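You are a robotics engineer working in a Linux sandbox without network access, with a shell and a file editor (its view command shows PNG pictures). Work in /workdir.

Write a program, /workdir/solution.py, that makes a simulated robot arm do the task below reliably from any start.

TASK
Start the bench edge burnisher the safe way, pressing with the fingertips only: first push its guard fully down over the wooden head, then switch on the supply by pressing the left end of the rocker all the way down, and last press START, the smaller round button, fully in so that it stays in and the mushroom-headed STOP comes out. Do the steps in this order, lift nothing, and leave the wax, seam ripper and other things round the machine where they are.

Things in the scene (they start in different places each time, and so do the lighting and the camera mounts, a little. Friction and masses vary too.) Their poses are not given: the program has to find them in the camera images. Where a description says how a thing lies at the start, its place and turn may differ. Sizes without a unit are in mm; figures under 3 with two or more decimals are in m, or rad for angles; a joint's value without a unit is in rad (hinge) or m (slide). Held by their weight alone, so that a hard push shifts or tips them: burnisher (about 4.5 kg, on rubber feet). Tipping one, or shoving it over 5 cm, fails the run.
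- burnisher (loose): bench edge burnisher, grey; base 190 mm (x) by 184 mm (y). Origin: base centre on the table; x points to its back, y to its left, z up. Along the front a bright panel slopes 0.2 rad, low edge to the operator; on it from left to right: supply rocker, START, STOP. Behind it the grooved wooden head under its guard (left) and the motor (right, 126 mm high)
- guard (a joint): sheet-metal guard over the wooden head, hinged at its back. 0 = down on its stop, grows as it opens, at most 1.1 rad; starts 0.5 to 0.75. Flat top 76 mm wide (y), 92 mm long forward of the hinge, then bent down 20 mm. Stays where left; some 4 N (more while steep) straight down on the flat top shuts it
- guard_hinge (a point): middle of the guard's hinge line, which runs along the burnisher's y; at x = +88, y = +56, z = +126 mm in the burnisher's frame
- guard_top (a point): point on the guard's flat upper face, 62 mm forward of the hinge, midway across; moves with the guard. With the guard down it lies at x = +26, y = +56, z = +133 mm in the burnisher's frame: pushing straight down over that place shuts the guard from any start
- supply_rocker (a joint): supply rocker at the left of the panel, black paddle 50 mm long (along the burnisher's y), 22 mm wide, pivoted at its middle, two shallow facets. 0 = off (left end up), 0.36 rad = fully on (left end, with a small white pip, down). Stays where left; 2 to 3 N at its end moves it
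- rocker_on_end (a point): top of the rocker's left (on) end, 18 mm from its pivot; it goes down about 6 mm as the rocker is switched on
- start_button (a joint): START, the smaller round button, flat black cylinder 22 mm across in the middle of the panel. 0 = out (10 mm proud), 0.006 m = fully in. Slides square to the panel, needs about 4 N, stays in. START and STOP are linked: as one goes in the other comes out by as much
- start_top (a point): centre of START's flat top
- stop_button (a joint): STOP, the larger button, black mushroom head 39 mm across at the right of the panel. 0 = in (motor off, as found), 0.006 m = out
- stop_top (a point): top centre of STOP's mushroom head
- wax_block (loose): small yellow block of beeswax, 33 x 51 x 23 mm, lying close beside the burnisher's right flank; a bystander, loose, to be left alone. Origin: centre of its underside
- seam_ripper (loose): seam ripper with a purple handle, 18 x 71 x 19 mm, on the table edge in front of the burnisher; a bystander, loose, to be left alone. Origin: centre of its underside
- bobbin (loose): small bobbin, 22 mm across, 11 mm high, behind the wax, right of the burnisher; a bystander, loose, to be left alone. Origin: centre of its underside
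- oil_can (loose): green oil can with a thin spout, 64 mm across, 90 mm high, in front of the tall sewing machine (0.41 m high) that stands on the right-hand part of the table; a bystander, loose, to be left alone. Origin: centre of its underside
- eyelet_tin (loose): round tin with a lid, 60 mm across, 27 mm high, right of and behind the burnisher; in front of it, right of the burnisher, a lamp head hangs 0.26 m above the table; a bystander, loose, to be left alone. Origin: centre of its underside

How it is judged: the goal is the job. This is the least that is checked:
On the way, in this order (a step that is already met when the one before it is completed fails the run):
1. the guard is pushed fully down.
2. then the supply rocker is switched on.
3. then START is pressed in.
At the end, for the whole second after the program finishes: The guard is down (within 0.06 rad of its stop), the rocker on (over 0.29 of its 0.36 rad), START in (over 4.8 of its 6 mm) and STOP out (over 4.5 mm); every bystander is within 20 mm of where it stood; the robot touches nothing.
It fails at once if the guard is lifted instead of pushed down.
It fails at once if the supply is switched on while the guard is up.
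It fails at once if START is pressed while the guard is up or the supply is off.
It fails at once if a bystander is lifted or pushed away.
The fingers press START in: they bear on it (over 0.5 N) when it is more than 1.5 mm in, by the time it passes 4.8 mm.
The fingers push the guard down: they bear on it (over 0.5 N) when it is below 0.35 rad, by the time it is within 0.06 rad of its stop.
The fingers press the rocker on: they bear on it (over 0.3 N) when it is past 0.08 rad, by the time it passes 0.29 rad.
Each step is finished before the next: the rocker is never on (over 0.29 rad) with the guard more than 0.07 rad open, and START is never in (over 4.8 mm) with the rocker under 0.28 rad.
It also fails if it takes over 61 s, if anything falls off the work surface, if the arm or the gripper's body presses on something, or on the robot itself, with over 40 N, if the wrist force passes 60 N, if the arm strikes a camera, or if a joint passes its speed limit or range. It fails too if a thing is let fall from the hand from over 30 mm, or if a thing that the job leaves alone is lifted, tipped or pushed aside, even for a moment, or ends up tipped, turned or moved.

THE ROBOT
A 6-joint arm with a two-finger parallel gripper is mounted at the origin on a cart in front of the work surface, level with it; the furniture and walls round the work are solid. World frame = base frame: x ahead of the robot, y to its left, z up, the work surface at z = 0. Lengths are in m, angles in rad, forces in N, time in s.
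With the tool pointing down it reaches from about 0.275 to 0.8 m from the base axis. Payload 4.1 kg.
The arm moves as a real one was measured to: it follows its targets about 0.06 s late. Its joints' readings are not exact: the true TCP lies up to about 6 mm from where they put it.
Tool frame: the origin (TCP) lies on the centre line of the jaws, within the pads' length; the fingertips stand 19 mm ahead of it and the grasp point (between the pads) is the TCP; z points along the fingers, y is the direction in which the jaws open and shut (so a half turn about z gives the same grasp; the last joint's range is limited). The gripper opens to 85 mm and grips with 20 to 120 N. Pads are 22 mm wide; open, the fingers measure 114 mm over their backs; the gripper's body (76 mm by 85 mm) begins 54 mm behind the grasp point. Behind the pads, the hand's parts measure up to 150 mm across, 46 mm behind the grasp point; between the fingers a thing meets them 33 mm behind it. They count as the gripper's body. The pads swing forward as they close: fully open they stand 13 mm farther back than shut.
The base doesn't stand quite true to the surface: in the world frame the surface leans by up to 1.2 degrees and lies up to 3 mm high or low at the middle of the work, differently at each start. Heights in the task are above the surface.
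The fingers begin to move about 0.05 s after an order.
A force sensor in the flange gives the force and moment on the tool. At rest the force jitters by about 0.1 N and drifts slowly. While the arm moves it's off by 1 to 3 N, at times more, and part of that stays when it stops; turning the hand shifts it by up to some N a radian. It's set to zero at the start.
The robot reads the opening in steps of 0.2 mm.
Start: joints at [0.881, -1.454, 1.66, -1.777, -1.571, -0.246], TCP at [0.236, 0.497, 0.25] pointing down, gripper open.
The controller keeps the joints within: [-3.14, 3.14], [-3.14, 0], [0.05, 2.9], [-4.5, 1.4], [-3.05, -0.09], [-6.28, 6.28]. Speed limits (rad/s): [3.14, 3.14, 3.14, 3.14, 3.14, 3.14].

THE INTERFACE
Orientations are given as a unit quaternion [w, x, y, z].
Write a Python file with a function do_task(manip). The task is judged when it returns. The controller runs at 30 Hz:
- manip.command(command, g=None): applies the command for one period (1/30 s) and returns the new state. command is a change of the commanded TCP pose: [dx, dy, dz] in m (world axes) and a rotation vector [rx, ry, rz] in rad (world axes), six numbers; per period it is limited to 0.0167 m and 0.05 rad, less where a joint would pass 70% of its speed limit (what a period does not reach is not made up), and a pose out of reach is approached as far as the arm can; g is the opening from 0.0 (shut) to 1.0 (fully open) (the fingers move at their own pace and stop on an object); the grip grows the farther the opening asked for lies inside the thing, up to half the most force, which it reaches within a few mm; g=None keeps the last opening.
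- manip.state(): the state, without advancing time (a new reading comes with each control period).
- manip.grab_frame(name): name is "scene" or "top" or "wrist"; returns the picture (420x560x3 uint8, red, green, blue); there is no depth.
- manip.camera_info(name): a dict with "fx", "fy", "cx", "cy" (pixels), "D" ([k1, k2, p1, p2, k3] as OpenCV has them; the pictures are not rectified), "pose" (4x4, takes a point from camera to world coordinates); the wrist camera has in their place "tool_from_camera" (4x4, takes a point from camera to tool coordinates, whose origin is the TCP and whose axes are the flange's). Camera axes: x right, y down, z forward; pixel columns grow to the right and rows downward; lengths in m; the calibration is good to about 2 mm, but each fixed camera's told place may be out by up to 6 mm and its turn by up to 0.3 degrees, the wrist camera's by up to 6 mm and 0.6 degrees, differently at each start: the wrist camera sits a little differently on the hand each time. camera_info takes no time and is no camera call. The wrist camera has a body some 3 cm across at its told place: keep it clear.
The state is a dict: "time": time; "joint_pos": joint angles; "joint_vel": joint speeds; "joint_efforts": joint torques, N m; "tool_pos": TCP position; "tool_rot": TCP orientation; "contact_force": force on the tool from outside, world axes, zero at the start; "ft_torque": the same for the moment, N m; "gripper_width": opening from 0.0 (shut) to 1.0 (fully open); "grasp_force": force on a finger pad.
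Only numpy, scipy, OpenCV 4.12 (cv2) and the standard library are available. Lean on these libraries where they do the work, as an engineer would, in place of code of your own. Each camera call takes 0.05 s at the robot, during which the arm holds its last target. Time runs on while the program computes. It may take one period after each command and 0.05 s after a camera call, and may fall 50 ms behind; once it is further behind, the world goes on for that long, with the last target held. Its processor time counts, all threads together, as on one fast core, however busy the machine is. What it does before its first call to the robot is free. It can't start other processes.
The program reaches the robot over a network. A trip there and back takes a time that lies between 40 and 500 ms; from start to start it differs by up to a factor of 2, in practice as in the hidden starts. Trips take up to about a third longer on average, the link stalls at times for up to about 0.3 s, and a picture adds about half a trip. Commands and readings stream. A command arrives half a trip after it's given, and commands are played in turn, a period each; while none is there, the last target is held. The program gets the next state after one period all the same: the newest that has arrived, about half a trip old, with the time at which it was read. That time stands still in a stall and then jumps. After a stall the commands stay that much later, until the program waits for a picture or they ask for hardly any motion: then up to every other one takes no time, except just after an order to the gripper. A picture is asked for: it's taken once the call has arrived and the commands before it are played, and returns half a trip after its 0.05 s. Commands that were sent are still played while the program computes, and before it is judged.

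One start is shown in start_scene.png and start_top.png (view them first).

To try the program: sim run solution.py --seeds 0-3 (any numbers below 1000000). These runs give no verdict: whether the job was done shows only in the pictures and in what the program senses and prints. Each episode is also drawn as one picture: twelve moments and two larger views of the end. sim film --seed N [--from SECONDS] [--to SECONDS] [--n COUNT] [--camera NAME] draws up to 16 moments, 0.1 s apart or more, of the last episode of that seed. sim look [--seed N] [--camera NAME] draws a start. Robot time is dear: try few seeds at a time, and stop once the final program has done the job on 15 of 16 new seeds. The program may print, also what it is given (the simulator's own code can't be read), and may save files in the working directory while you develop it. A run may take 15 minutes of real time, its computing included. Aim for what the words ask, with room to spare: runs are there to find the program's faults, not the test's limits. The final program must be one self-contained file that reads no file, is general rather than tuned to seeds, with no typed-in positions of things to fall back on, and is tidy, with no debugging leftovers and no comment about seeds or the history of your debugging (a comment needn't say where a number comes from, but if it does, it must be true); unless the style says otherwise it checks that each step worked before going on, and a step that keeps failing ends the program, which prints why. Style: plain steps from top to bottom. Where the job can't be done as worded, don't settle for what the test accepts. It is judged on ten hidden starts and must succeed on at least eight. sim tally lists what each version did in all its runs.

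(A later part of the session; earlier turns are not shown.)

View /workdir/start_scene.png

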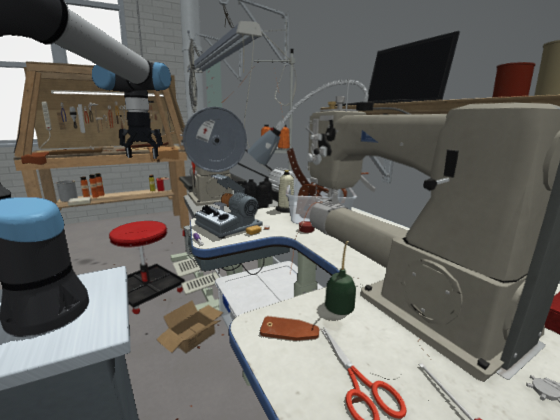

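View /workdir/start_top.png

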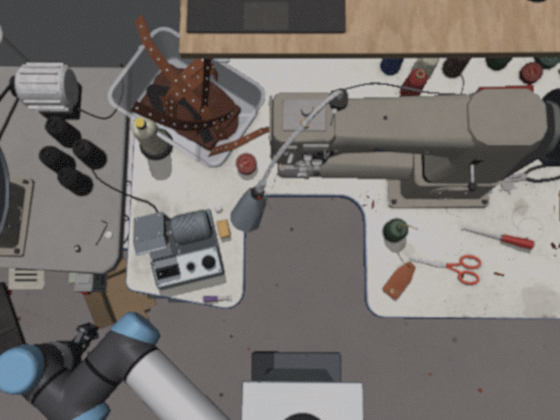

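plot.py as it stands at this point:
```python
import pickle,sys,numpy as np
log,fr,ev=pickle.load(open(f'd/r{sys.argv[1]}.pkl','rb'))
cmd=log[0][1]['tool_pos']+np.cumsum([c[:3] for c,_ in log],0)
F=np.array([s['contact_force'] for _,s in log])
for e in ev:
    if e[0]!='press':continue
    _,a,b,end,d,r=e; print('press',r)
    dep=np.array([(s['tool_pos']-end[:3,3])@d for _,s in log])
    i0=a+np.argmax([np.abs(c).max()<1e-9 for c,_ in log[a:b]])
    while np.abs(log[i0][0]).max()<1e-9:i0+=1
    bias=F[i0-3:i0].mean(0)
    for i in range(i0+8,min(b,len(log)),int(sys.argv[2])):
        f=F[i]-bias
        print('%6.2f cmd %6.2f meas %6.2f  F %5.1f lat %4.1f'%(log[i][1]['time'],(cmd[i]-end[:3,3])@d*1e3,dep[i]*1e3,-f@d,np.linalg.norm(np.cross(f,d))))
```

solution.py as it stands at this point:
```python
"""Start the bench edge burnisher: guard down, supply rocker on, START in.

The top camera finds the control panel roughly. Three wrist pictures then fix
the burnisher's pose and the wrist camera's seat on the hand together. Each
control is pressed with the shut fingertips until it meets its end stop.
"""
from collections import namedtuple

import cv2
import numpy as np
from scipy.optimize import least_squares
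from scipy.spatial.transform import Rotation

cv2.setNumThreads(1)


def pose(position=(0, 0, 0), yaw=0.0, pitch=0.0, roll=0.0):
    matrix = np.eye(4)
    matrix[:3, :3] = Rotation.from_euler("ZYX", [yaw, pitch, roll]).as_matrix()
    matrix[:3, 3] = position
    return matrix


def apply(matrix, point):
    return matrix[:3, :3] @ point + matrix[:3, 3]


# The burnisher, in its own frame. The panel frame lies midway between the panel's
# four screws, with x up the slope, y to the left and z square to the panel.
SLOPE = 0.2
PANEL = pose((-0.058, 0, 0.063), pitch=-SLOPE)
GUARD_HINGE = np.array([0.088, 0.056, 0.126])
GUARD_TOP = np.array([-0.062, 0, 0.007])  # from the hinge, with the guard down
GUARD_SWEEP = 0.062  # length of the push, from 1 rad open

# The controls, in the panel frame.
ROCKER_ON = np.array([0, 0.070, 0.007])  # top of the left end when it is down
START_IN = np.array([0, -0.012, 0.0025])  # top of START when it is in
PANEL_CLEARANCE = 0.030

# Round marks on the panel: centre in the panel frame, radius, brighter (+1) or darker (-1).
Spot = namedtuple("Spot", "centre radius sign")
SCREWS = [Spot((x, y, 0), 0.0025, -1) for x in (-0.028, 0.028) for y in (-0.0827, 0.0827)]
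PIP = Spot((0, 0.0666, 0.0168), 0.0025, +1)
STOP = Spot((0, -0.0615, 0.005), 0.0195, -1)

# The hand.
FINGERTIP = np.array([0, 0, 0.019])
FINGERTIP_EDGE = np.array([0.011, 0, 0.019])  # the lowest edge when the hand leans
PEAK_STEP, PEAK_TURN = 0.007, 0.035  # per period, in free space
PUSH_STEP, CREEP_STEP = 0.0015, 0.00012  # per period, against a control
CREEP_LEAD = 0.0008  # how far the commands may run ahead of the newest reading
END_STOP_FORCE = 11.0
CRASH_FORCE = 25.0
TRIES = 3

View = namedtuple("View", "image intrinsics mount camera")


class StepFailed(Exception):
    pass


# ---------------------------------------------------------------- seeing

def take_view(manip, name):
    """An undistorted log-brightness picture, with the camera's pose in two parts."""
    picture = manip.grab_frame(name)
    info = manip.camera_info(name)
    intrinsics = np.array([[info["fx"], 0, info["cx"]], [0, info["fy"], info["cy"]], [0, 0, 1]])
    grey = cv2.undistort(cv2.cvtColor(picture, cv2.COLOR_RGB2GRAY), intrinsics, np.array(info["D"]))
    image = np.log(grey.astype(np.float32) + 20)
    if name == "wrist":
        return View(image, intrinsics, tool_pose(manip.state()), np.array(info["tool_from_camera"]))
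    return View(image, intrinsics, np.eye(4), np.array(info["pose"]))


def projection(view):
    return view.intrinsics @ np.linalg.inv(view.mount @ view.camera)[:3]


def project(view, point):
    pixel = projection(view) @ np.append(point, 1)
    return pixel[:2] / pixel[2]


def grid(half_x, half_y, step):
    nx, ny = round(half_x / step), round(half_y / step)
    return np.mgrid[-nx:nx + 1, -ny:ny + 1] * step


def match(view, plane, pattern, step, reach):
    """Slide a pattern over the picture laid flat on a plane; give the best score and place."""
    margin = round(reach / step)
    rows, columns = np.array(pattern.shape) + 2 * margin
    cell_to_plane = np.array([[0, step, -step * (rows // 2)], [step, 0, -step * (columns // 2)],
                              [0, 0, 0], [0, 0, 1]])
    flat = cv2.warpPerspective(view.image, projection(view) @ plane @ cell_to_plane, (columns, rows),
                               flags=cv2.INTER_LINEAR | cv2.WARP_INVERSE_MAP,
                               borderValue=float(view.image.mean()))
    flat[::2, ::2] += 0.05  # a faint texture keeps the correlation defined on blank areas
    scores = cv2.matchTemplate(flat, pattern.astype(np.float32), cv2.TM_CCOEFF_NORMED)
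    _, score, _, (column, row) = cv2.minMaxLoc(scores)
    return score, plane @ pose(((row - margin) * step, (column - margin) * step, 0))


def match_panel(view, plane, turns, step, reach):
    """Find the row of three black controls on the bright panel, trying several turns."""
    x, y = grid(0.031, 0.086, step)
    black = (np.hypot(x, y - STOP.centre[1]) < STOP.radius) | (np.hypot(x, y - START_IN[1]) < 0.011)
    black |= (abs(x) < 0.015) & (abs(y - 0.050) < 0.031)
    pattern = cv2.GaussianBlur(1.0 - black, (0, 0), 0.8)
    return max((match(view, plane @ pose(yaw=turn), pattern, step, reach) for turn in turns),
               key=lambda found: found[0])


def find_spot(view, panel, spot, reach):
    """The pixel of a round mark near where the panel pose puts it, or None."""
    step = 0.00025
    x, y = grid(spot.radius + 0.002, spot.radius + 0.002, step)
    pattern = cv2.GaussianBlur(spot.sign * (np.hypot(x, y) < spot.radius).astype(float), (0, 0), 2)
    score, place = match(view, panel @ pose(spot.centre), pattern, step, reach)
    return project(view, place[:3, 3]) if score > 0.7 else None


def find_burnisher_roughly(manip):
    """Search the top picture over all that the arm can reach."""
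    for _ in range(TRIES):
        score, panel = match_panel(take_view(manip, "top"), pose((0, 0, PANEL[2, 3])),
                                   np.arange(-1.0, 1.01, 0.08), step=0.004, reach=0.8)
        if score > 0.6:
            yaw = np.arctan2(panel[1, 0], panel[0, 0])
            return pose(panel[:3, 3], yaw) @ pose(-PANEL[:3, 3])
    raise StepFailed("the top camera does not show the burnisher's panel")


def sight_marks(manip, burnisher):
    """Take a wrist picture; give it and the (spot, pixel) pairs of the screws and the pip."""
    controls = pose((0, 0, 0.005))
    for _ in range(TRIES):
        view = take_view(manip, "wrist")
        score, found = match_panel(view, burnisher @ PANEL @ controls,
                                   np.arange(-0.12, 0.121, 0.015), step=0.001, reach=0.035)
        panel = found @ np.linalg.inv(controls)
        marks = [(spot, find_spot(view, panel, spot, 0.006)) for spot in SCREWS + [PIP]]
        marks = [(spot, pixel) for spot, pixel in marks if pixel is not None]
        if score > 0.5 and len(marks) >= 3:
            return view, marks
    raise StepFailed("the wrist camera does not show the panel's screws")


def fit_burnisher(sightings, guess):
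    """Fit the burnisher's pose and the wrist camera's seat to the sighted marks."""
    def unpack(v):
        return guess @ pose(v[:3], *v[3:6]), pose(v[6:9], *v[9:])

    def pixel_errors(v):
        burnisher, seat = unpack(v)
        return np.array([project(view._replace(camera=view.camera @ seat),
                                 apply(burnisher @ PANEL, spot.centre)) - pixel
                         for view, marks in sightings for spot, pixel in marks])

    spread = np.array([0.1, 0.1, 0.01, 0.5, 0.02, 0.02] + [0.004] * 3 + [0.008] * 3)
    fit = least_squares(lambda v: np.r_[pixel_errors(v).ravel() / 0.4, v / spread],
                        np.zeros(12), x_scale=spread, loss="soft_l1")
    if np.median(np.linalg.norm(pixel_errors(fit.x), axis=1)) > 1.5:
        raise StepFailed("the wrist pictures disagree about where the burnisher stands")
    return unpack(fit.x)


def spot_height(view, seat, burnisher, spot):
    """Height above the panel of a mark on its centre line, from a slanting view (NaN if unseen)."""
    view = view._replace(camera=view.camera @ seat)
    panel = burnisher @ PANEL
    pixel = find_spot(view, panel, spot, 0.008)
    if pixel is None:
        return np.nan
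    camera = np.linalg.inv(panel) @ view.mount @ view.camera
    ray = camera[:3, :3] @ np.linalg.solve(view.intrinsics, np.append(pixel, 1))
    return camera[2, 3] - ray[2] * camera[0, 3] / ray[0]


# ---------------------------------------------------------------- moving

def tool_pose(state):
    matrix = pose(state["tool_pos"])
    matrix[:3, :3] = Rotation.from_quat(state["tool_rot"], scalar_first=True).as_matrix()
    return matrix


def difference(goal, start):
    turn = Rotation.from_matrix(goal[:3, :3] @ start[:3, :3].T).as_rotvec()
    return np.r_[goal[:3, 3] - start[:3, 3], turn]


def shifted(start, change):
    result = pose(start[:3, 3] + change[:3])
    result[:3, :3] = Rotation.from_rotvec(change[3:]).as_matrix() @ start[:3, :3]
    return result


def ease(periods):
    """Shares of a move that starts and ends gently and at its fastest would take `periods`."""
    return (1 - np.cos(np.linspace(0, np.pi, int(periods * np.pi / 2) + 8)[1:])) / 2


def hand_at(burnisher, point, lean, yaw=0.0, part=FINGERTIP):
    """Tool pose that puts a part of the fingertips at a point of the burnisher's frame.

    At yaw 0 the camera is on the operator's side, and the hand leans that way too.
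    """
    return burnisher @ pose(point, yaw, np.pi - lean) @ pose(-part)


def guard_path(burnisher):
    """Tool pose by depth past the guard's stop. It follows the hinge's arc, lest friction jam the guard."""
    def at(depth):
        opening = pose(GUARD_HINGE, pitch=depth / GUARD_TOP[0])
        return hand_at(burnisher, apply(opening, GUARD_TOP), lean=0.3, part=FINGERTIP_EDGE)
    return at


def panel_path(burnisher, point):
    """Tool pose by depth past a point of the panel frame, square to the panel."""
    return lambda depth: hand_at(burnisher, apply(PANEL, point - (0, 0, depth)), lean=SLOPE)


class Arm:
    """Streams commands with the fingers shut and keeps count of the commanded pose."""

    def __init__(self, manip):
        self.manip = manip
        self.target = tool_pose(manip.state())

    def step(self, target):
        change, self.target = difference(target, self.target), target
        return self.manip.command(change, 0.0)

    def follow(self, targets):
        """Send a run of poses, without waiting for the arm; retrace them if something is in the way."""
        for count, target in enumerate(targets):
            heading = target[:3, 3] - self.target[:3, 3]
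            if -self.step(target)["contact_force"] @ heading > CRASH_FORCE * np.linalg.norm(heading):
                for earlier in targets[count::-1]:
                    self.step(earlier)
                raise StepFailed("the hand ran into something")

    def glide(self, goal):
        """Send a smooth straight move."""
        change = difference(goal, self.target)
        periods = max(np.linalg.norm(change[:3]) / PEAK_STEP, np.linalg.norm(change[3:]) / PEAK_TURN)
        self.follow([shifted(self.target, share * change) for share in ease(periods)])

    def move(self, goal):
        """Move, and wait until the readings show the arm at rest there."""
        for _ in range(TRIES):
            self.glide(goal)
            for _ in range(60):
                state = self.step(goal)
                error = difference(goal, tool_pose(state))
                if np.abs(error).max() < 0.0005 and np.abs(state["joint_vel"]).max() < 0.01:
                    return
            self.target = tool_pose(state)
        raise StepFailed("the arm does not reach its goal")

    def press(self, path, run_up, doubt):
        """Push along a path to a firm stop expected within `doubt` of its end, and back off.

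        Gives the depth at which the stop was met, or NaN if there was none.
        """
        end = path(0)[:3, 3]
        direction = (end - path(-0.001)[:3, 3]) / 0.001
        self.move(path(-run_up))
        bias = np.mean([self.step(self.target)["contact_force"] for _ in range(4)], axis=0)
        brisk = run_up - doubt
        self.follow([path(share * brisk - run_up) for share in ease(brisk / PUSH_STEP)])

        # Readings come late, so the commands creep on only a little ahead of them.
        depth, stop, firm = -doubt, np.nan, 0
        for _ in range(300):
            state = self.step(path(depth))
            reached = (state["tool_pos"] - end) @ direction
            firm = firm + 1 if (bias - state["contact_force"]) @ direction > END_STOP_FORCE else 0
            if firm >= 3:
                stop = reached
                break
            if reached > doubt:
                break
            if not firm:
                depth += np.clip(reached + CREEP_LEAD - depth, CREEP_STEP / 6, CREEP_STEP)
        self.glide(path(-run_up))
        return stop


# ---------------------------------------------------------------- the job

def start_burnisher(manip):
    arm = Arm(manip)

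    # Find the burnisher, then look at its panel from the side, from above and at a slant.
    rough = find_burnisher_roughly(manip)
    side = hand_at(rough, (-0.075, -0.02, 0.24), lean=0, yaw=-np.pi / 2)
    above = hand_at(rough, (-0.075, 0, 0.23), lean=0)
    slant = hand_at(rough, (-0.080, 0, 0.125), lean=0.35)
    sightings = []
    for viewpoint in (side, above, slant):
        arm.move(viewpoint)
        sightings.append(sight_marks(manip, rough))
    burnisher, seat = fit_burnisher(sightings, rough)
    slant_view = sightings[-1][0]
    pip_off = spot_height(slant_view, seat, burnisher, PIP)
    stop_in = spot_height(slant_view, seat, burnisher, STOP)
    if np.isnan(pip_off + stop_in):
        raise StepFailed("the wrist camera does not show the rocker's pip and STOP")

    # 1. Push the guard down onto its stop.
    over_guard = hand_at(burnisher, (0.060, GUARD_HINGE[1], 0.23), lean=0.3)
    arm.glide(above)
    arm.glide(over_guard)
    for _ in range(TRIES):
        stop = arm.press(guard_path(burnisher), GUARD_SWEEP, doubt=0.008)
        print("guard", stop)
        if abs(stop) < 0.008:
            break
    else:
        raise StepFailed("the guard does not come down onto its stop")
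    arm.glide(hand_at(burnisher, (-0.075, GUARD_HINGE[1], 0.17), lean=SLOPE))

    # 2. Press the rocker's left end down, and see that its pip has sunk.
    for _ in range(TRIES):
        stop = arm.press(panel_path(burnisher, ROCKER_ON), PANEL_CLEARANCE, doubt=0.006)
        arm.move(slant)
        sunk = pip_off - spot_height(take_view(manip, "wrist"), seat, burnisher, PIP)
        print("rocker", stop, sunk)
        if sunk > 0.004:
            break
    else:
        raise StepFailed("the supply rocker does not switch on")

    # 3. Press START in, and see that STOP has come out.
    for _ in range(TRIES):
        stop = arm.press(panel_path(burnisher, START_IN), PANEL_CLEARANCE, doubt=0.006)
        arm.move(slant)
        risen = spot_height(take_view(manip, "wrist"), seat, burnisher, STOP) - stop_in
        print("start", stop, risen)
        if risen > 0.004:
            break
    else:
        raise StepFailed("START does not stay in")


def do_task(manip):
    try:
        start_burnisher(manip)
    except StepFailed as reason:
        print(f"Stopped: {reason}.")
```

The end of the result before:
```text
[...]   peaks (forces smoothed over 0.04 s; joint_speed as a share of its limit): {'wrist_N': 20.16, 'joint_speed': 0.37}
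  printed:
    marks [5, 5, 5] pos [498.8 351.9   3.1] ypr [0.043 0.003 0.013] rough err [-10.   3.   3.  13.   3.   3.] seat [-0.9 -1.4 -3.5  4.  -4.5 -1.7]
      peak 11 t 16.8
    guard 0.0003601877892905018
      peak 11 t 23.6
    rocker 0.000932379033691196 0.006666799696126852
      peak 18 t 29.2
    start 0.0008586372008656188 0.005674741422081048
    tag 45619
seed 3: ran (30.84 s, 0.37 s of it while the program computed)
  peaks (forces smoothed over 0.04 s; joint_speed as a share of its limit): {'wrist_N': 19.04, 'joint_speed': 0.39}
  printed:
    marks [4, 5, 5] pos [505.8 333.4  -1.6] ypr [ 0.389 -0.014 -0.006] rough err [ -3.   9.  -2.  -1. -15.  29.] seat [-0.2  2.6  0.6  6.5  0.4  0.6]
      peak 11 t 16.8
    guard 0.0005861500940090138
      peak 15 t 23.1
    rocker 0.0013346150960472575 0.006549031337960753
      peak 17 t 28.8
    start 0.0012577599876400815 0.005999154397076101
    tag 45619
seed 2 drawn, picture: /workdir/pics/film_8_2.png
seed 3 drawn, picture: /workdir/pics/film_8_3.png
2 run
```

```bash
cd /workdir; sed -i "s/tag='%.0f'%(manip.camera_info('wrist')\['fx'\]\*100)/tag='%.0f'%(abs(manip.camera_info('top')['pose'][0,3])*1e6)/" tail.txt tail2.txt; grep -c "'top'" tail.txt; python3 plot.py 45619 4 | tail -75; sim film --seed 1 --from 10 --to 30 --n 12 --camera top
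```

View /workdir/pics/film_6_1.png

```text
1
 14.78 cmd   0.51 meas  -0.09  F   2.5 lat  2.1
 14.92 cmd   0.89 meas   0.09  F   5.6 lat  4.0
 15.05 cmd   1.00 meas   0.21  F   7.1 lat  4.7
 15.18 cmd   1.08 meas   0.23  F   7.5 lat  5.1
 15.32 cmd   1.16 meas   0.22  F   8.1 lat  5.6
 15.45 cmd   1.24 meas   0.27  F   8.8 lat  5.8
 15.58 cmd   1.32 meas   0.28  F   9.2 lat  6.2
 15.72 cmd   1.41 meas   0.34  F   9.8 lat  6.5
 15.85 cmd   1.49 meas   0.34  F  10.3 lat  7.1
 15.98 cmd   1.57 meas   0.36  F  10.7 lat  7.2
 16.12 cmd   1.25 meas   0.40  F  11.5 lat  7.7
 16.25 cmd  -6.42 meas  -0.36  F  -0.1 lat  0.9
 16.38 cmd -21.47 meas  -8.98  F  -0.3 lat  0.6
 16.52 cmd -38.15 meas -24.96  F  -0.2 lat  0.7
 16.65 cmd -50.10 meas -41.22  F   0.2 lat  0.5
press 0.000932379033691196
 19.58 cmd -25.62 meas -28.14  F   0.2 lat  0.3
 19.72 cmd -21.49 meas -24.86  F   0.4 lat  0.8
 19.85 cmd -16.83 meas -20.57  F   0.1 lat  0.6
 19.98 cmd -12.35 meas -15.88  F  -0.1 lat  0.2
 20.12 cmd  -8.73 meas -11.52  F   0.2 lat  0.3
 20.25 cmd  -6.52 meas  -8.11  F  -0.0 lat  0.4
 20.38 cmd  -6.00 meas  -6.49  F   3.0 lat  2.2
 20.52 cmd  -5.52 meas  -6.18  F   2.8 lat  1.7
 20.65 cmd  -5.08 meas  -5.74  F   2.9 lat  2.3
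 20.78 cmd  -4.61 meas  -5.30  F   2.6 lat  2.1
 20.92 cmd  -4.15 meas  -4.85  F   2.7 lat  2.0
 21.05 cmd  -3.70 meas  -4.35  F   2.7 lat  2.3
 21.18 cmd  -3.23 meas  -3.88  F   2.6 lat  2.1
 21.32 cmd  -2.75 meas  -3.39  F   2.4 lat  1.8
 21.45 cmd  -2.27 meas  -2.89  F   2.3 lat  1.5
 21.58 cmd  -1.79 meas  -2.41  F   2.2 lat  1.5
 21.72 cmd  -1.31 meas  -1.95  F   2.7 lat  1.2
 21.85 cmd  -0.83 meas  -1.43  F   2.2 lat  1.2
 21.98 cmd  -0.35 meas  -0.97  F   2.1 lat  1.0
 22.12 cmd   0.13 meas  -0.53  F   3.4 lat  1.4
 22.25 cmd   0.57 meas  -0.14  F   4.2 lat  2.4
 22.38 cmd   0.90 meas   0.23  F   4.8 lat  3.2
 22.52 cmd   1.20 meas   0.49  F   4.8 lat  3.9
 22.65 cmd   1.46 meas   0.71  F   6.1 lat  4.2
 22.78 cmd   1.63 meas   0.86  F   8.9 lat  4.0
 22.92 cmd   1.73 meas   0.87  F  10.2 lat  4.1
 23.05 cmd   1.81 meas   0.93  F  11.3 lat  4.2
 23.18 cmd   0.23 meas   0.93  F  11.8 lat  4.1
 23.32 cmd -10.56 meas  -1.49  F  -0.9 lat  0.4
 23.45 cmd -24.02 meas -13.31  F   0.3 lat  0.6
 23.58 cmd -30.00 meas -26.08  F   0.7 lat  0.7
press 0.0008586372008656188
 25.76 cmd -25.62 meas -28.13  F   0.4 lat  0.6
 25.89 cmd -21.49 meas -24.87  F   0.3 lat  0.4
 26.02 cmd -16.83 meas -20.58  F   0.6 lat  0.2
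 26.16 cmd -12.35 meas -15.88  F   0.1 lat  0.3
 26.29 cmd  -8.73 meas -11.51  F  -0.1 lat  0.3
 26.43 cmd  -6.52 meas  -8.15  F   0.2 lat  0.0
 26.56 cmd  -6.00 meas  -6.27  F   0.1 lat  0.5
 26.69 cmd  -5.52 meas  -5.90  F   0.5 lat  0.5
 26.82 cmd  -5.04 meas  -5.42  F   1.4 lat  0.7
 26.96 cmd  -4.56 meas  -5.06  F   3.5 lat  2.1
 27.09 cmd  -4.08 meas  -4.59  F   3.5 lat  1.9
 27.23 cmd  -3.60 meas  -4.12  F   3.2 lat  1.6
 27.36 cmd  -3.12 meas  -3.65  F   3.2 lat  1.6
 27.49 cmd  -2.64 meas  -3.15  F   3.4 lat  1.5
 27.62 cmd  -2.16 meas  -2.69  F   3.4 lat  1.7
 27.76 cmd  -1.68 meas  -2.19  F   3.6 lat  1.3
 27.89 cmd  -1.20 meas  -1.72  F   3.8 lat  1.4
 28.02 cmd  -0.72 meas  -1.25  F   3.5 lat  1.2
 28.16 cmd  -0.24 meas  -0.77  F   3.2 lat  1.4
 28.29 cmd   0.24 meas  -0.27  F   3.6 lat  1.4
 28.36 cmd   0.72 meas  -0.04  F   3.5 lat  1.3
 28.56 cmd   1.11 meas   0.48  F   3.6 lat  1.2
 28.69 cmd   1.53 meas   0.78  F  12.9 lat  5.5
 28.82 cmd  -0.03 meas   0.88  F  19.0 lat  8.9
 28.96 cmd -10.73 meas  -1.69  F  -0.5 lat  0.2
 29.09 cmd -24.07 meas -13.47  F  -0.5 lat  0.5
 29.23 cmd -30.00 meas -26.10  F   1.2 lat  0.8
picture: /workdir/pics/part_1_1.png
```

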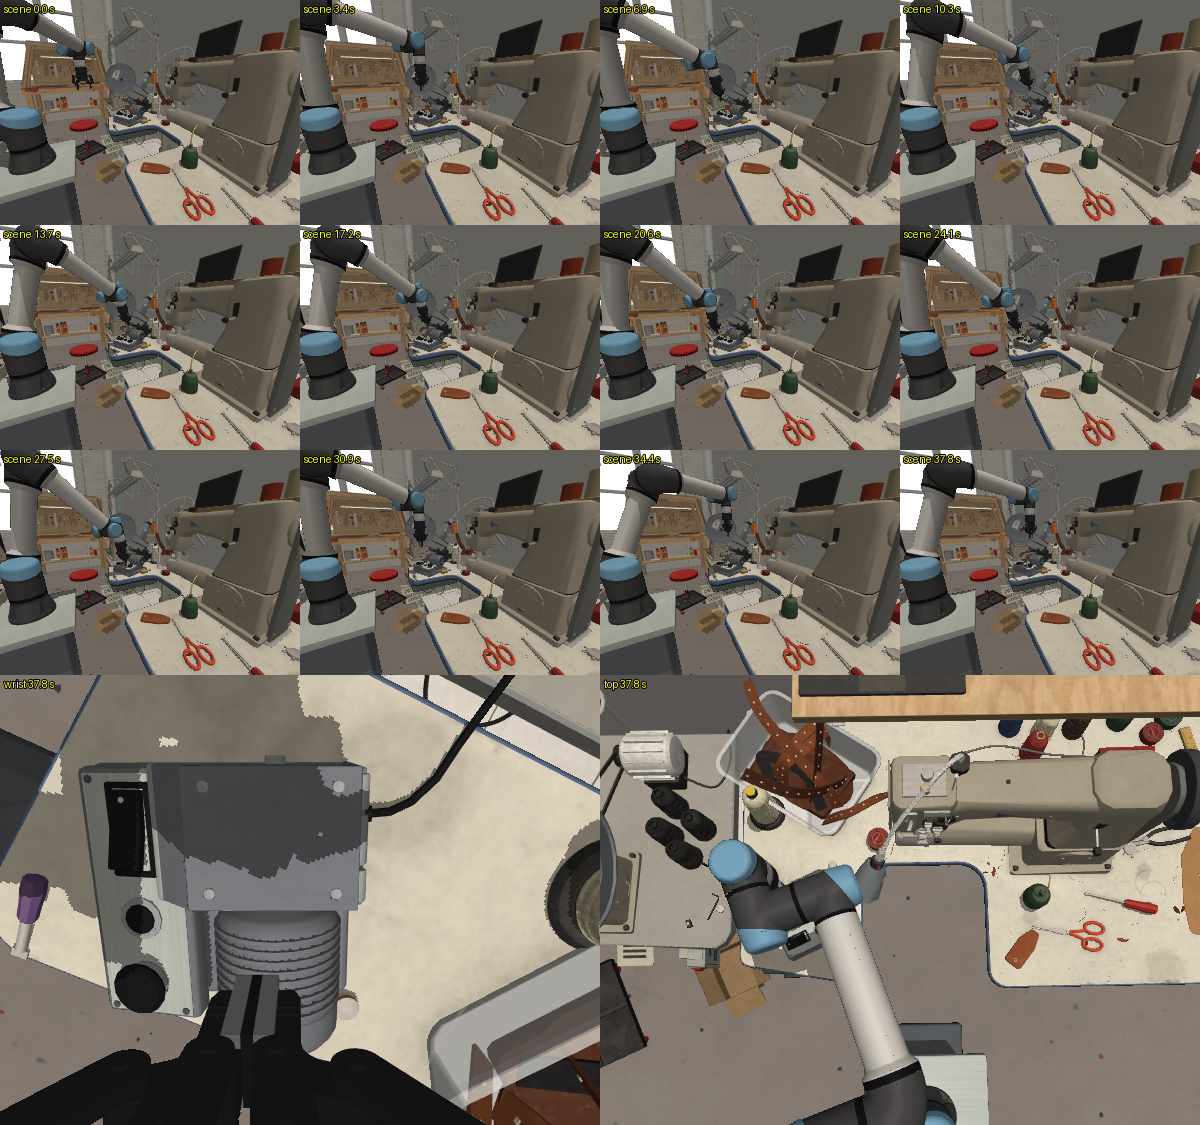

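View /workdir/pics/part_1_1.png

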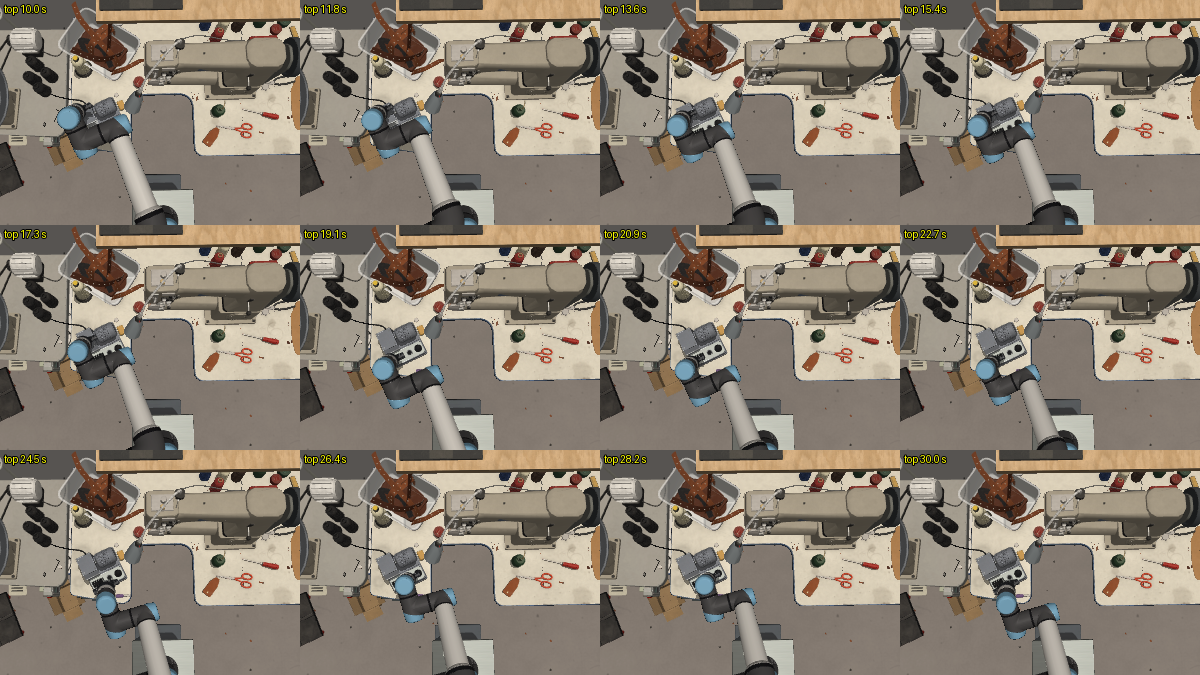

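```bash
cd /workdir; python3 - <<'E'
s=open('solution.py').read()
def rep(a,b):
    global s
    assert a in s,a
    s=s.replace(a,b)
rep("END_STOP_FORCE = 11.0","DOUBT = 0.007  # how far from its expected place an end stop is felt for\nEND_STOP_FORCE = 13.0")
rep("def press(self, path, run_up, doubt):","def press(self, path, run_up):")
rep("a firm stop expected within `doubt` of its end, and back off","the firm stop expected at its end, and back off")
s=s.replace("run_up - doubt","run_up - DOUBT").replace("= -doubt,","= -DOUBT,").replace("reached > doubt","reached > DOUBT")
a=s.index("    # 1. Push the guard"); b=s.index("def do_task")
s=s[:a]+'''    # 1. Push the guard down, and feel that it stops no higher than a shut guard lies.
    arm.glide(above)
    arm.glide(hand_at(burnisher, (0.060, GUARD_HINGE[1], 0.23), lean=GUARD_LEAN))
    for _ in range(TRIES):
        depth = arm.press(guard_path(burnisher), GUARD_SWEEP)
        if depth > -0.004:
            break
    else:
        raise StepFailed("the guard does not come down onto its stop")
    print(f"Guard down: met its stop {depth * 1000:+.1f} mm past the expected place.")
    arm.glide(hand_at(burnisher, (-0.075, GUARD_HINGE[1], 0.17), lean=SLOPE))

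    # 2. Press the rocker's left end down to its stop, and see that its pip has sunk.
    for _ in range(TRIES):
        depth = arm.press(panel_path(burnisher, ROCKER_ON), PANEL_CLEARANCE)
        arm.move(slant)
        sunk = pip_off - spot_height(take_view(manip, "wrist"), seat, burnisher, PIP)
        if np.isfinite(depth) and sunk > 0.0055:
            break
    else:
        raise StepFailed("the supply rocker does not switch on")
    print(f"Supply on: the rocker's pip sank {sunk * 1000:.1f} mm.")

    # 3. Press START in to its stop, and see that STOP has come out.
    for _ in range(TRIES):
        depth = arm.press(panel_path(burnisher, START_IN), PANEL_CLEARANCE)
        arm.move(slant)
        risen = spot_height(take_view(manip, "wrist"), seat, burnisher, STOP) - stop_in
        if np.isfinite(depth) and risen > 0.0045:
            break
    else:
        raise StepFailed("START does not stay in")
    print(f"START in: STOP came out {risen * 1000:.1f} mm.")


'''+s[b:]
rep("lean=0.3, part","lean=GUARD_LEAN, part")
rep("PEAK_STEP, PEAK_TURN =","GUARD_LEAN = 0.3  # keeps the wrist back from the lamp\nPEAK_STEP, PEAK_TURN =")
open('solution.py','w').write(s)
E
sim run solution.py --seeds 100-103
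```

```text
seed 100: ran (32.74 s, 0.49 s of it while the program computed)
  peaks (forces smoothed over 0.04 s; joint_speed as a share of its limit): {'wrist_N': 19.91, 'joint_speed': 0.36}
  printed:
    Guard down: met its stop -0.4 mm past the expected place.
    Supply on: the rocker's pip sank 6.9 mm.
    START in: STOP came out 6.4 mm.
seed 101: ran (32.99 s, 0.4 s of it while the program computed)
  peaks (forces smoothed over 0.04 s; joint_speed as a share of its limit): {'wrist_N': 20.59, 'joint_speed': 0.4}
  printed:
    Guard down: met its stop -0.1 mm past the expected place.
    Supply on: the rocker's pip sank 6.8 mm.
    START in: STOP came out 5.3 mm.
seed 102: ran (33.21 s, 0.48 s of it while the program computed)
  peaks (forces smoothed over 0.04 s; joint_speed as a share of its limit): {'wrist_N': 22.99, 'joint_speed': 0.39}
  printed:
    Guard down: met its stop -1.2 mm past the expected place.
    Supply on: the rocker's pip sank 6.7 mm.
    START in: STOP came out 6.2 mm.
seed 103: ran (31.97 s, 0.44 s of it while the program computed)
  peaks (forces smoothed over 0.04 s; joint_speed as a share of its limit): {'wrist_N': 23.62, 'joint_speed': 0.39}
  printed:
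    Guard down: met its stop +0.2 mm past the expected place.
    Supply on: the rocker's pip sank 7.0 mm.
    START in: STOP came out 6.0 mm.
seed 100 drawn, picture: /workdir/pics/film_12_100.png
seed 101 drawn, picture: /workdir/pics/film_12_101.png
seed 102 drawn, picture: /workdir/pics/film_12_102.png
seed 103 drawn, picture: /workdir/pics/film_12_103.png
4 run
```

```bash
cd /workdir; sim run solution.py --seeds 104-115 | grep -v drawn; python3 -c "
import cv2,numpy as np,glob
ims=[]
for s in range(100,116):
    i=cv2.imread(sorted(glob.glob(f'pics/film_*_{s}.png'))[-1]); ims.append(np.hstack([cv2.resize(i[755:1045,20:580],(320,200),interpolation=cv2.INTER_AREA),i[820:1020,720:890]]))
cv2.imwrite('m.png',np.vstack([np.hstack(ims[k:k+4]) for k in range(0,16,4)]))"
```

View /workdir/m.png

```text
seed 104: ran (34.11 s, 0.6 s of it while the program computed)
  peaks (forces smoothed over 0.04 s; joint_speed as a share of its limit): {'wrist_N': 18.86, 'joint_speed': 0.39}
  printed:
    Guard down: met its stop -0.1 mm past the expected place.
    Supply on: the rocker's pip sank 6.9 mm.
    START in: STOP came out 6.0 mm.
seed 105: ran (33.9 s, 0.55 s of it while the program computed)
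  peaks (forces smoothed over 0.04 s; joint_speed as a share of its limit): {'wrist_N': 19.75, 'joint_speed': 0.39}
  printed:
    Guard down: met its stop -0.6 mm past the expected place.
    Supply on: the rocker's pip sank 6.9 mm.
    START in: STOP came out 5.9 mm.
seed 106: ran (33.15 s, 0.68 s of it while the program computed)
  peaks (forces smoothed over 0.04 s; joint_speed as a share of its limit): {'wrist_N': 21.62, 'joint_speed': 0.39}
  printed:
    Guard down: met its stop +0.7 mm past the expected place.
    Supply on: the rocker's pip sank 6.7 mm.
    START in: STOP came out 6.5 mm.
seed 107: ran (31.83 s, 0.68 s of it while the program computed)
  peaks (forces smoothed over 0.04 s; joint_speed as a share of its limit): {'wrist_N': 24.21, 'joint_speed': 0.39}
  printed:
    Guard down: met its stop -0.5 mm past the expected place.
    Supply on: the rocker's pip sank 6.9 mm.
    START in: STOP came out 5.9 mm.
seed 108: ran (32.25 s, 0.53 s of it while the program computed)
  peaks (forces smoothed over 0.04 s; joint_speed as a share of its limit): {'wrist_N': 21.52, 'joint_speed': 0.39}
  printed:
    Guard down: met its stop +0.7 mm past the expected place.
    Supply on: the rocker's pip sank 7.1 mm.
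    START in: STOP came out 6.1 mm.
seed 109: ran (33.22 s, 0.47 s of it while the program computed)
  peaks (forces smoothed over 0.04 s; joint_speed as a share of its limit): {'wrist_N': 21.46, 'joint_speed': 0.38}
  printed:
    Guard down: met its stop +0.5 mm past the expected place.
    Supply on: the rocker's pip sank 7.1 mm.
    START in: STOP came out 5.7 mm.
seed 110: ran (33.33 s, 0.47 s of it while the program computed)
  peaks (forces smoothed over 0.04 s; joint_speed as a share of its limit): {'wrist_N': 20.85, 'joint_speed': 0.39}
  printed:
    Guard down: met its stop +0.4 mm past the expected place.
    Supply on: the rocker's pip sank 6.9 mm.
    START in: STOP came out 5.5 mm.
seed 111: ran (32.33 s, 0.47 s of it while the program computed)
  peaks (forces smoothed over 0.04 s; joint_speed as a share of its limit): {'wrist_N': 22.52, 'joint_speed': 0.39}
  printed:
    Guard down: met its stop +0.3 mm past the expected place.
    Supply on: the rocker's pip sank 7.1 mm.
    START in: STOP came out 5.7 mm.
seed 112: ran (32.54 s, 0.46 s of it while the program computed)
  peaks (forces smoothed over 0.04 s; joint_speed as a share of its limit): {'wrist_N': 21.2, 'joint_speed': 0.36}
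  printed:
    Guard down: met its stop -0.1 mm past the expected place.
    Supply on: the rocker's pip sank 6.8 mm.
    START in: STOP came out 5.8 mm.
seed 113: ran (31.75 s, 0.47 s of it while the program computed)
  peaks (forces smoothed over 0.04 s; joint_speed as a share of its limit): {'wrist_N': 22.61, 'joint_speed': 0.39}
  printed:
    Guard down: met its stop -0.0 mm past the expected place.
    Supply on: the rocker's pip sank 7.2 mm.
    START in: STOP came out 5.7 mm.
seed 114: ran (32.47 s, 0.48 s of it while the program computed)
  peaks (forces smoothed over 0.04 s; joint_speed as a share of its limit): {'wrist_N': 22.73, 'joint_speed': 0.39}
  printed:
    Guard down: met its stop -0.6 mm past the expected place.
    Supply on: the rocker's pip sank 6.8 mm.
    START in: STOP came out 5.8 mm.
seed 115: ran (30.72 s, 0.5 s of it while the program computed)
  peaks (forces smoothed over 0.04 s; joint_speed as a share of its limit): {'wrist_N': 21.55, 'joint_speed': 0.39}
  printed:
    Guard down: met its stop -0.6 mm past the expected place.
    Supply on: the rocker's pip sank 6.7 mm.
    START in: STOP came out 5.7 mm.
12 run
```

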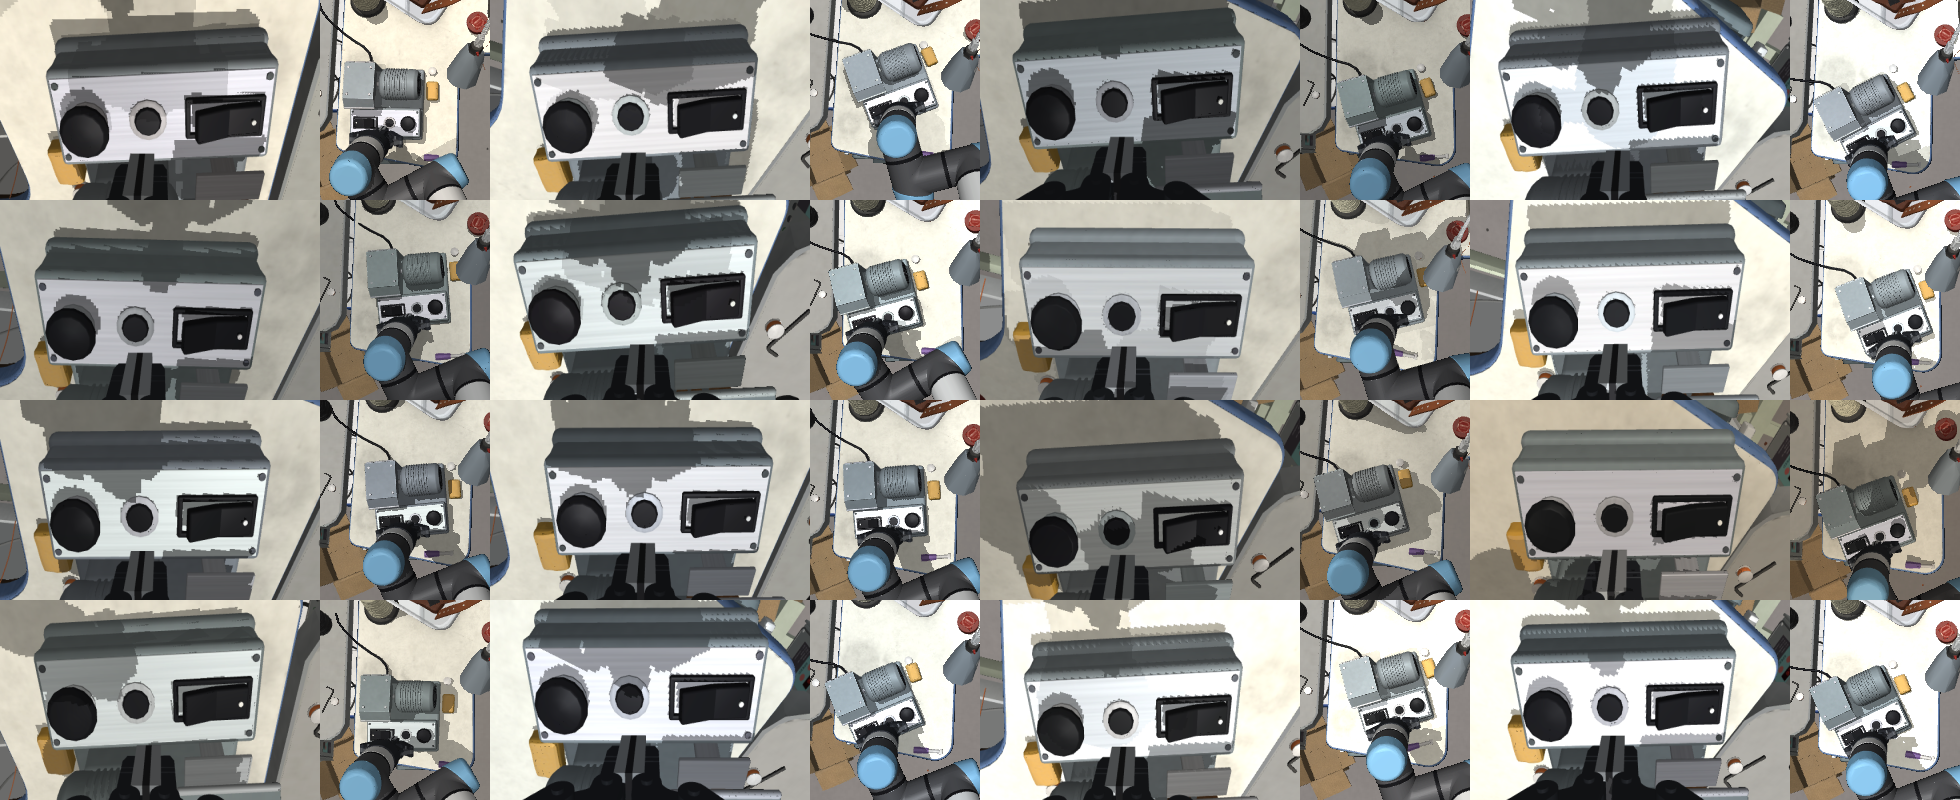

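```bash
cd /workdir; rm -f dbg.py dbg2.py probe.py ba.py t0.py ov.py lamp.py plot.py tail*.txt m.png m2.png; rm -rf d __pycache__; sed -n '1,62p;165,330p' solution.py; sim tally
```

```text
"""Start the bench edge burnisher: guard down, supply rocker on, START in.

The top camera finds the control panel roughly. Three wrist pictures then fix
the burnisher's pose and the wrist camera's seat on the hand together. Each
control is pressed with the shut fingertips until it meets its end stop.
"""
from collections import namedtuple

import cv2
import numpy as np
from scipy.optimize import least_squares
from scipy.spatial.transform import Rotation

cv2.setNumThreads(1)


def pose(position=(0, 0, 0), yaw=0.0, pitch=0.0, roll=0.0):
    matrix = np.eye(4)
    matrix[:3, :3] = Rotation.from_euler("ZYX", [yaw, pitch, roll]).as_matrix()
    matrix[:3, 3] = position
    return matrix


def apply(matrix, point):
    return matrix[:3, :3] @ point + matrix[:3, 3]


# The burnisher, in its own frame. The panel frame lies midway between the panel's
# four screws, with x up the slope, y to the left and z square to the panel.
SLOPE = 0.2
PANEL = pose((-0.058, 0, 0.063), pitch=-SLOPE)
GUARD_HINGE = np.array([0.088, 0.056, 0.126])
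GUARD_TOP = np.array([-0.062, 0, 0.007])  # from the hinge, with the guard down
GUARD_SWEEP = 0.062  # length of the push, from 1 rad open

# The controls, in the panel frame.
ROCKER_ON = np.array([0, 0.070, 0.007])  # top of the left end when it is down
START_IN = np.array([0, -0.012, 0.0025])  # top of START when it is in
PANEL_CLEARANCE = 0.030

# Round marks on the panel: centre in the panel frame, radius, brighter (+1) or darker (-1).
Spot = namedtuple("Spot", "centre radius sign")
SCREWS = [Spot((x, y, 0), 0.0025, -1) for x in (-0.028, 0.028) for y in (-0.0827, 0.0827)]
PIP = Spot((0, 0.0666, 0.0168), 0.0025, +1)
STOP = Spot((0, -0.0615, 0.005), 0.0195, -1)

# The hand.
FINGERTIP = np.array([0, 0, 0.019])
FINGERTIP_EDGE = np.array([0.011, 0, 0.019])  # the lowest edge when the hand leans
GUARD_LEAN = 0.3  # keeps the wrist back from the lamp
PEAK_STEP, PEAK_TURN = 0.007, 0.035  # per period, in free space
PUSH_STEP, CREEP_STEP = 0.0015, 0.00012  # per period, against a control
CREEP_LEAD = 0.0008  # how far the commands may run ahead of the newest reading
DOUBT = 0.007  # how far from its expected place an end stop is felt for
END_STOP_FORCE = 13.0
CRASH_FORCE = 25.0
TRIES = 3

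View = namedtuple("View", "image intrinsics mount camera")


class StepFailed(Exception):
    spread = np.array([0.1, 0.1, 0.01, 0.5, 0.02, 0.02] + [0.004] * 3 + [0.008] * 3)
    fit = least_squares(lambda v: np.r_[pixel_errors(v).ravel() / 0.4, v / spread],
                        np.zeros(12), x_scale=spread, loss="soft_l1")
    if np.median(np.linalg.norm(pixel_errors(fit.x), axis=1)) > 1.5:
        raise StepFailed("the wrist pictures disagree about where the burnisher stands")
    return unpack(fit.x)


def spot_height(view, seat, burnisher, spot):
    """Height above the panel of a mark on its centre line, from a slanting view (NaN if unseen)."""
    view = view._replace(camera=view.camera @ seat)
    panel = burnisher @ PANEL
    pixel = find_spot(view, panel, spot, 0.008)
    if pixel is None:
        return np.nan
    camera = np.linalg.inv(panel) @ view.mount @ view.camera
    ray = camera[:3, :3] @ np.linalg.solve(view.intrinsics, np.append(pixel, 1))
    return camera[2, 3] - ray[2] * camera[0, 3] / ray[0]


# ---------------------------------------------------------------- moving

def tool_pose(state):
    matrix = pose(state["tool_pos"])
    matrix[:3, :3] = Rotation.from_quat(state["tool_rot"], scalar_first=True).as_matrix()
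    return matrix


def difference(goal, start):
    turn = Rotation.from_matrix(goal[:3, :3] @ start[:3, :3].T).as_rotvec()
    return np.r_[goal[:3, 3] - start[:3, 3], turn]


def shifted(start, change):
    result = pose(start[:3, 3] + change[:3])
    result[:3, :3] = Rotation.from_rotvec(change[3:]).as_matrix() @ start[:3, :3]
    return result


def ease(periods):
    """Shares of a move that starts and ends gently and at its fastest would take `periods`."""
    return (1 - np.cos(np.linspace(0, np.pi, int(periods * np.pi / 2) + 8)[1:])) / 2


def hand_at(burnisher, point, lean, yaw=0.0, part=FINGERTIP):
    """Tool pose that puts a part of the fingertips at a point of the burnisher's frame.

    At yaw 0 the camera is on the operator's side, and the hand leans that way too.
    """
    return burnisher @ pose(point, yaw, np.pi - lean) @ pose(-part)


def guard_path(burnisher):
    """Tool pose by depth past the guard's stop. It follows the hinge's arc, lest friction jam the guard."""
    def at(depth):
        opening = pose(GUARD_HINGE, pitch=depth / GUARD_TOP[0])
        return hand_at(burnisher, apply(opening, GUARD_TOP), lean=GUARD_LEAN, part=FINGERTIP_EDGE)
    return at


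def panel_path(burnisher, point):
    """Tool pose by depth past a point of the panel frame, square to the panel."""
    return lambda depth: hand_at(burnisher, apply(PANEL, point - (0, 0, depth)), lean=SLOPE)


class Arm:
    """Streams commands with the fingers shut and keeps count of the commanded pose."""

    def __init__(self, manip):
        self.manip = manip
        self.target = tool_pose(manip.state())

    def step(self, target):
        change, self.target = difference(target, self.target), target
        return self.manip.command(change, 0.0)

    def follow(self, targets):
        """Send a run of poses, without waiting for the arm; retrace them if something is in the way."""
        for count, target in enumerate(targets):
            heading = target[:3, 3] - self.target[:3, 3]
            if -self.step(target)["contact_force"] @ heading > CRASH_FORCE * np.linalg.norm(heading):
                for earlier in targets[count::-1]:
                    self.step(earlier)
                raise StepFailed("the hand ran into something")

    def glide(self, goal):
        """Send a smooth straight move."""
        change = difference(goal, self.target)
        periods = max(np.linalg.norm(change[:3]) / PEAK_STEP, np.linalg.norm(change[3:]) / PEAK_TURN)
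        self.follow([shifted(self.target, share * change) for share in ease(periods)])

    def move(self, goal):
        """Move, and wait until the readings show the arm at rest there."""
        for _ in range(TRIES):
            self.glide(goal)
            for _ in range(60):
                state = self.step(goal)
                error = difference(goal, tool_pose(state))
                if np.abs(error).max() < 0.0005 and np.abs(state["joint_vel"]).max() < 0.01:
                    return
            self.target = tool_pose(state)
        raise StepFailed("the arm does not reach its goal")

    def press(self, path, run_up):
        """Push along a path to the firm stop expected at its end, and back off.

        Gives the depth at which the stop was met, or NaN if there was none.
        """
        end = path(0)[:3, 3]
        direction = (end - path(-0.001)[:3, 3]) / 0.001
        self.move(path(-run_up))
        bias = np.mean([self.step(self.target)["contact_force"] for _ in range(4)], axis=0)
        brisk = run_up - DOUBT
        self.follow([path(share * brisk - run_up) for share in ease(brisk / PUSH_STEP)])

        # Readings come late, so the commands creep on only a little ahead of them.
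        depth, stop, firm = -DOUBT, np.nan, 0
        for _ in range(300):
            state = self.step(path(depth))
            reached = (state["tool_pos"] - end) @ direction
            firm = firm + 1 if (bias - state["contact_force"]) @ direction > END_STOP_FORCE else 0
            if firm >= 3:
                stop = reached
                break
            if reached > DOUBT:
                break
            if not firm:
                depth += np.clip(reached + CREEP_LEAD - depth, CREEP_STEP / 6, CREEP_STEP)
        self.glide(path(-run_up))
        return stop


# ---------------------------------------------------------------- the job

def start_burnisher(manip):
    arm = Arm(manip)

    # Find the burnisher, then look at its panel from the side, from above and at a slant.
    rough = find_burnisher_roughly(manip)
    side = hand_at(rough, (-0.075, -0.02, 0.24), lean=0, yaw=-np.pi / 2)
    above = hand_at(rough, (-0.075, 0, 0.23), lean=0)
    slant = hand_at(rough, (-0.080, 0, 0.125), lean=0.35)
    sightings = []
    for viewpoint in (side, above, slant):
        arm.move(viewpoint)
        sightings.append(sight_marks(manip, rough))
    burnisher, seat = fit_burnisher(sightings, rough)
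    slant_view = sightings[-1][0]
    pip_off = spot_height(slant_view, seat, burnisher, PIP)
    stop_in = spot_height(slant_view, seat, burnisher, STOP)
    if np.isnan(pip_off + stop_in):
        raise StepFailed("the wrist camera does not show the rocker's pip and STOP")

    # 1. Push the guard down, and feel that it stops no higher than a shut guard lies.
    arm.glide(above)
    arm.glide(hand_at(burnisher, (0.060, GUARD_HINGE[1], 0.23), lean=GUARD_LEAN))
    for _ in range(TRIES):
        depth = arm.press(guard_path(burnisher), GUARD_SWEEP)
        if depth > -0.004:
            break
    else:
        raise StepFailed("the guard does not come down onto its stop")
    print(f"Guard down: met its stop {depth * 1000:+.1f} mm past the expected place.")
    arm.glide(hand_at(burnisher, (-0.075, GUARD_HINGE[1], 0.17), lean=SLOPE))

    # 2. Press the rocker's left end down to its stop, and see that its pip has sunk.
version 1, probe.py: 1 runs, on seeds 0; peak wrist force 0 N, highest fall 0 mm, largest shift of a thing to be left alone 0 mm
version 2, probe.py: 1 runs, on seeds 0; peak wrist force 2 N, highest fall 0 mm, largest shift of a thing to be left alone 0 mm
version 3, dbg.py: 1 runs, on seeds 0; peak wrist force 37 N, highest fall 0 mm, largest shift of a thing to be left alone 0 mm
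version 4, dbg.py: 1 runs, on seeds 0; peak wrist force 9 N, highest fall 0 mm, largest shift of a thing to be left alone 0 mm
version 5, dbg.py: 1 runs, on seeds 0; peak wrist force 42 N, highest fall 0 mm, largest shift of a thing to be left alone 0 mm
version 6, dbg2.py: 1 runs, on seeds 1; peak wrist force 21 N, highest fall 0 mm, largest shift of a thing to be left alone 0 mm
version 7, dbg.py: 2 runs, on seeds 2-3; peak wrist force 20 N, highest fall 0 mm, largest shift of a thing to be left alone 0 mm
version 8, solution.py as it stands: 16 runs, on seeds 100-115; peak wrist force 24 N, highest fall 0 mm, largest shift of a thing to be left alone 0 mm
```

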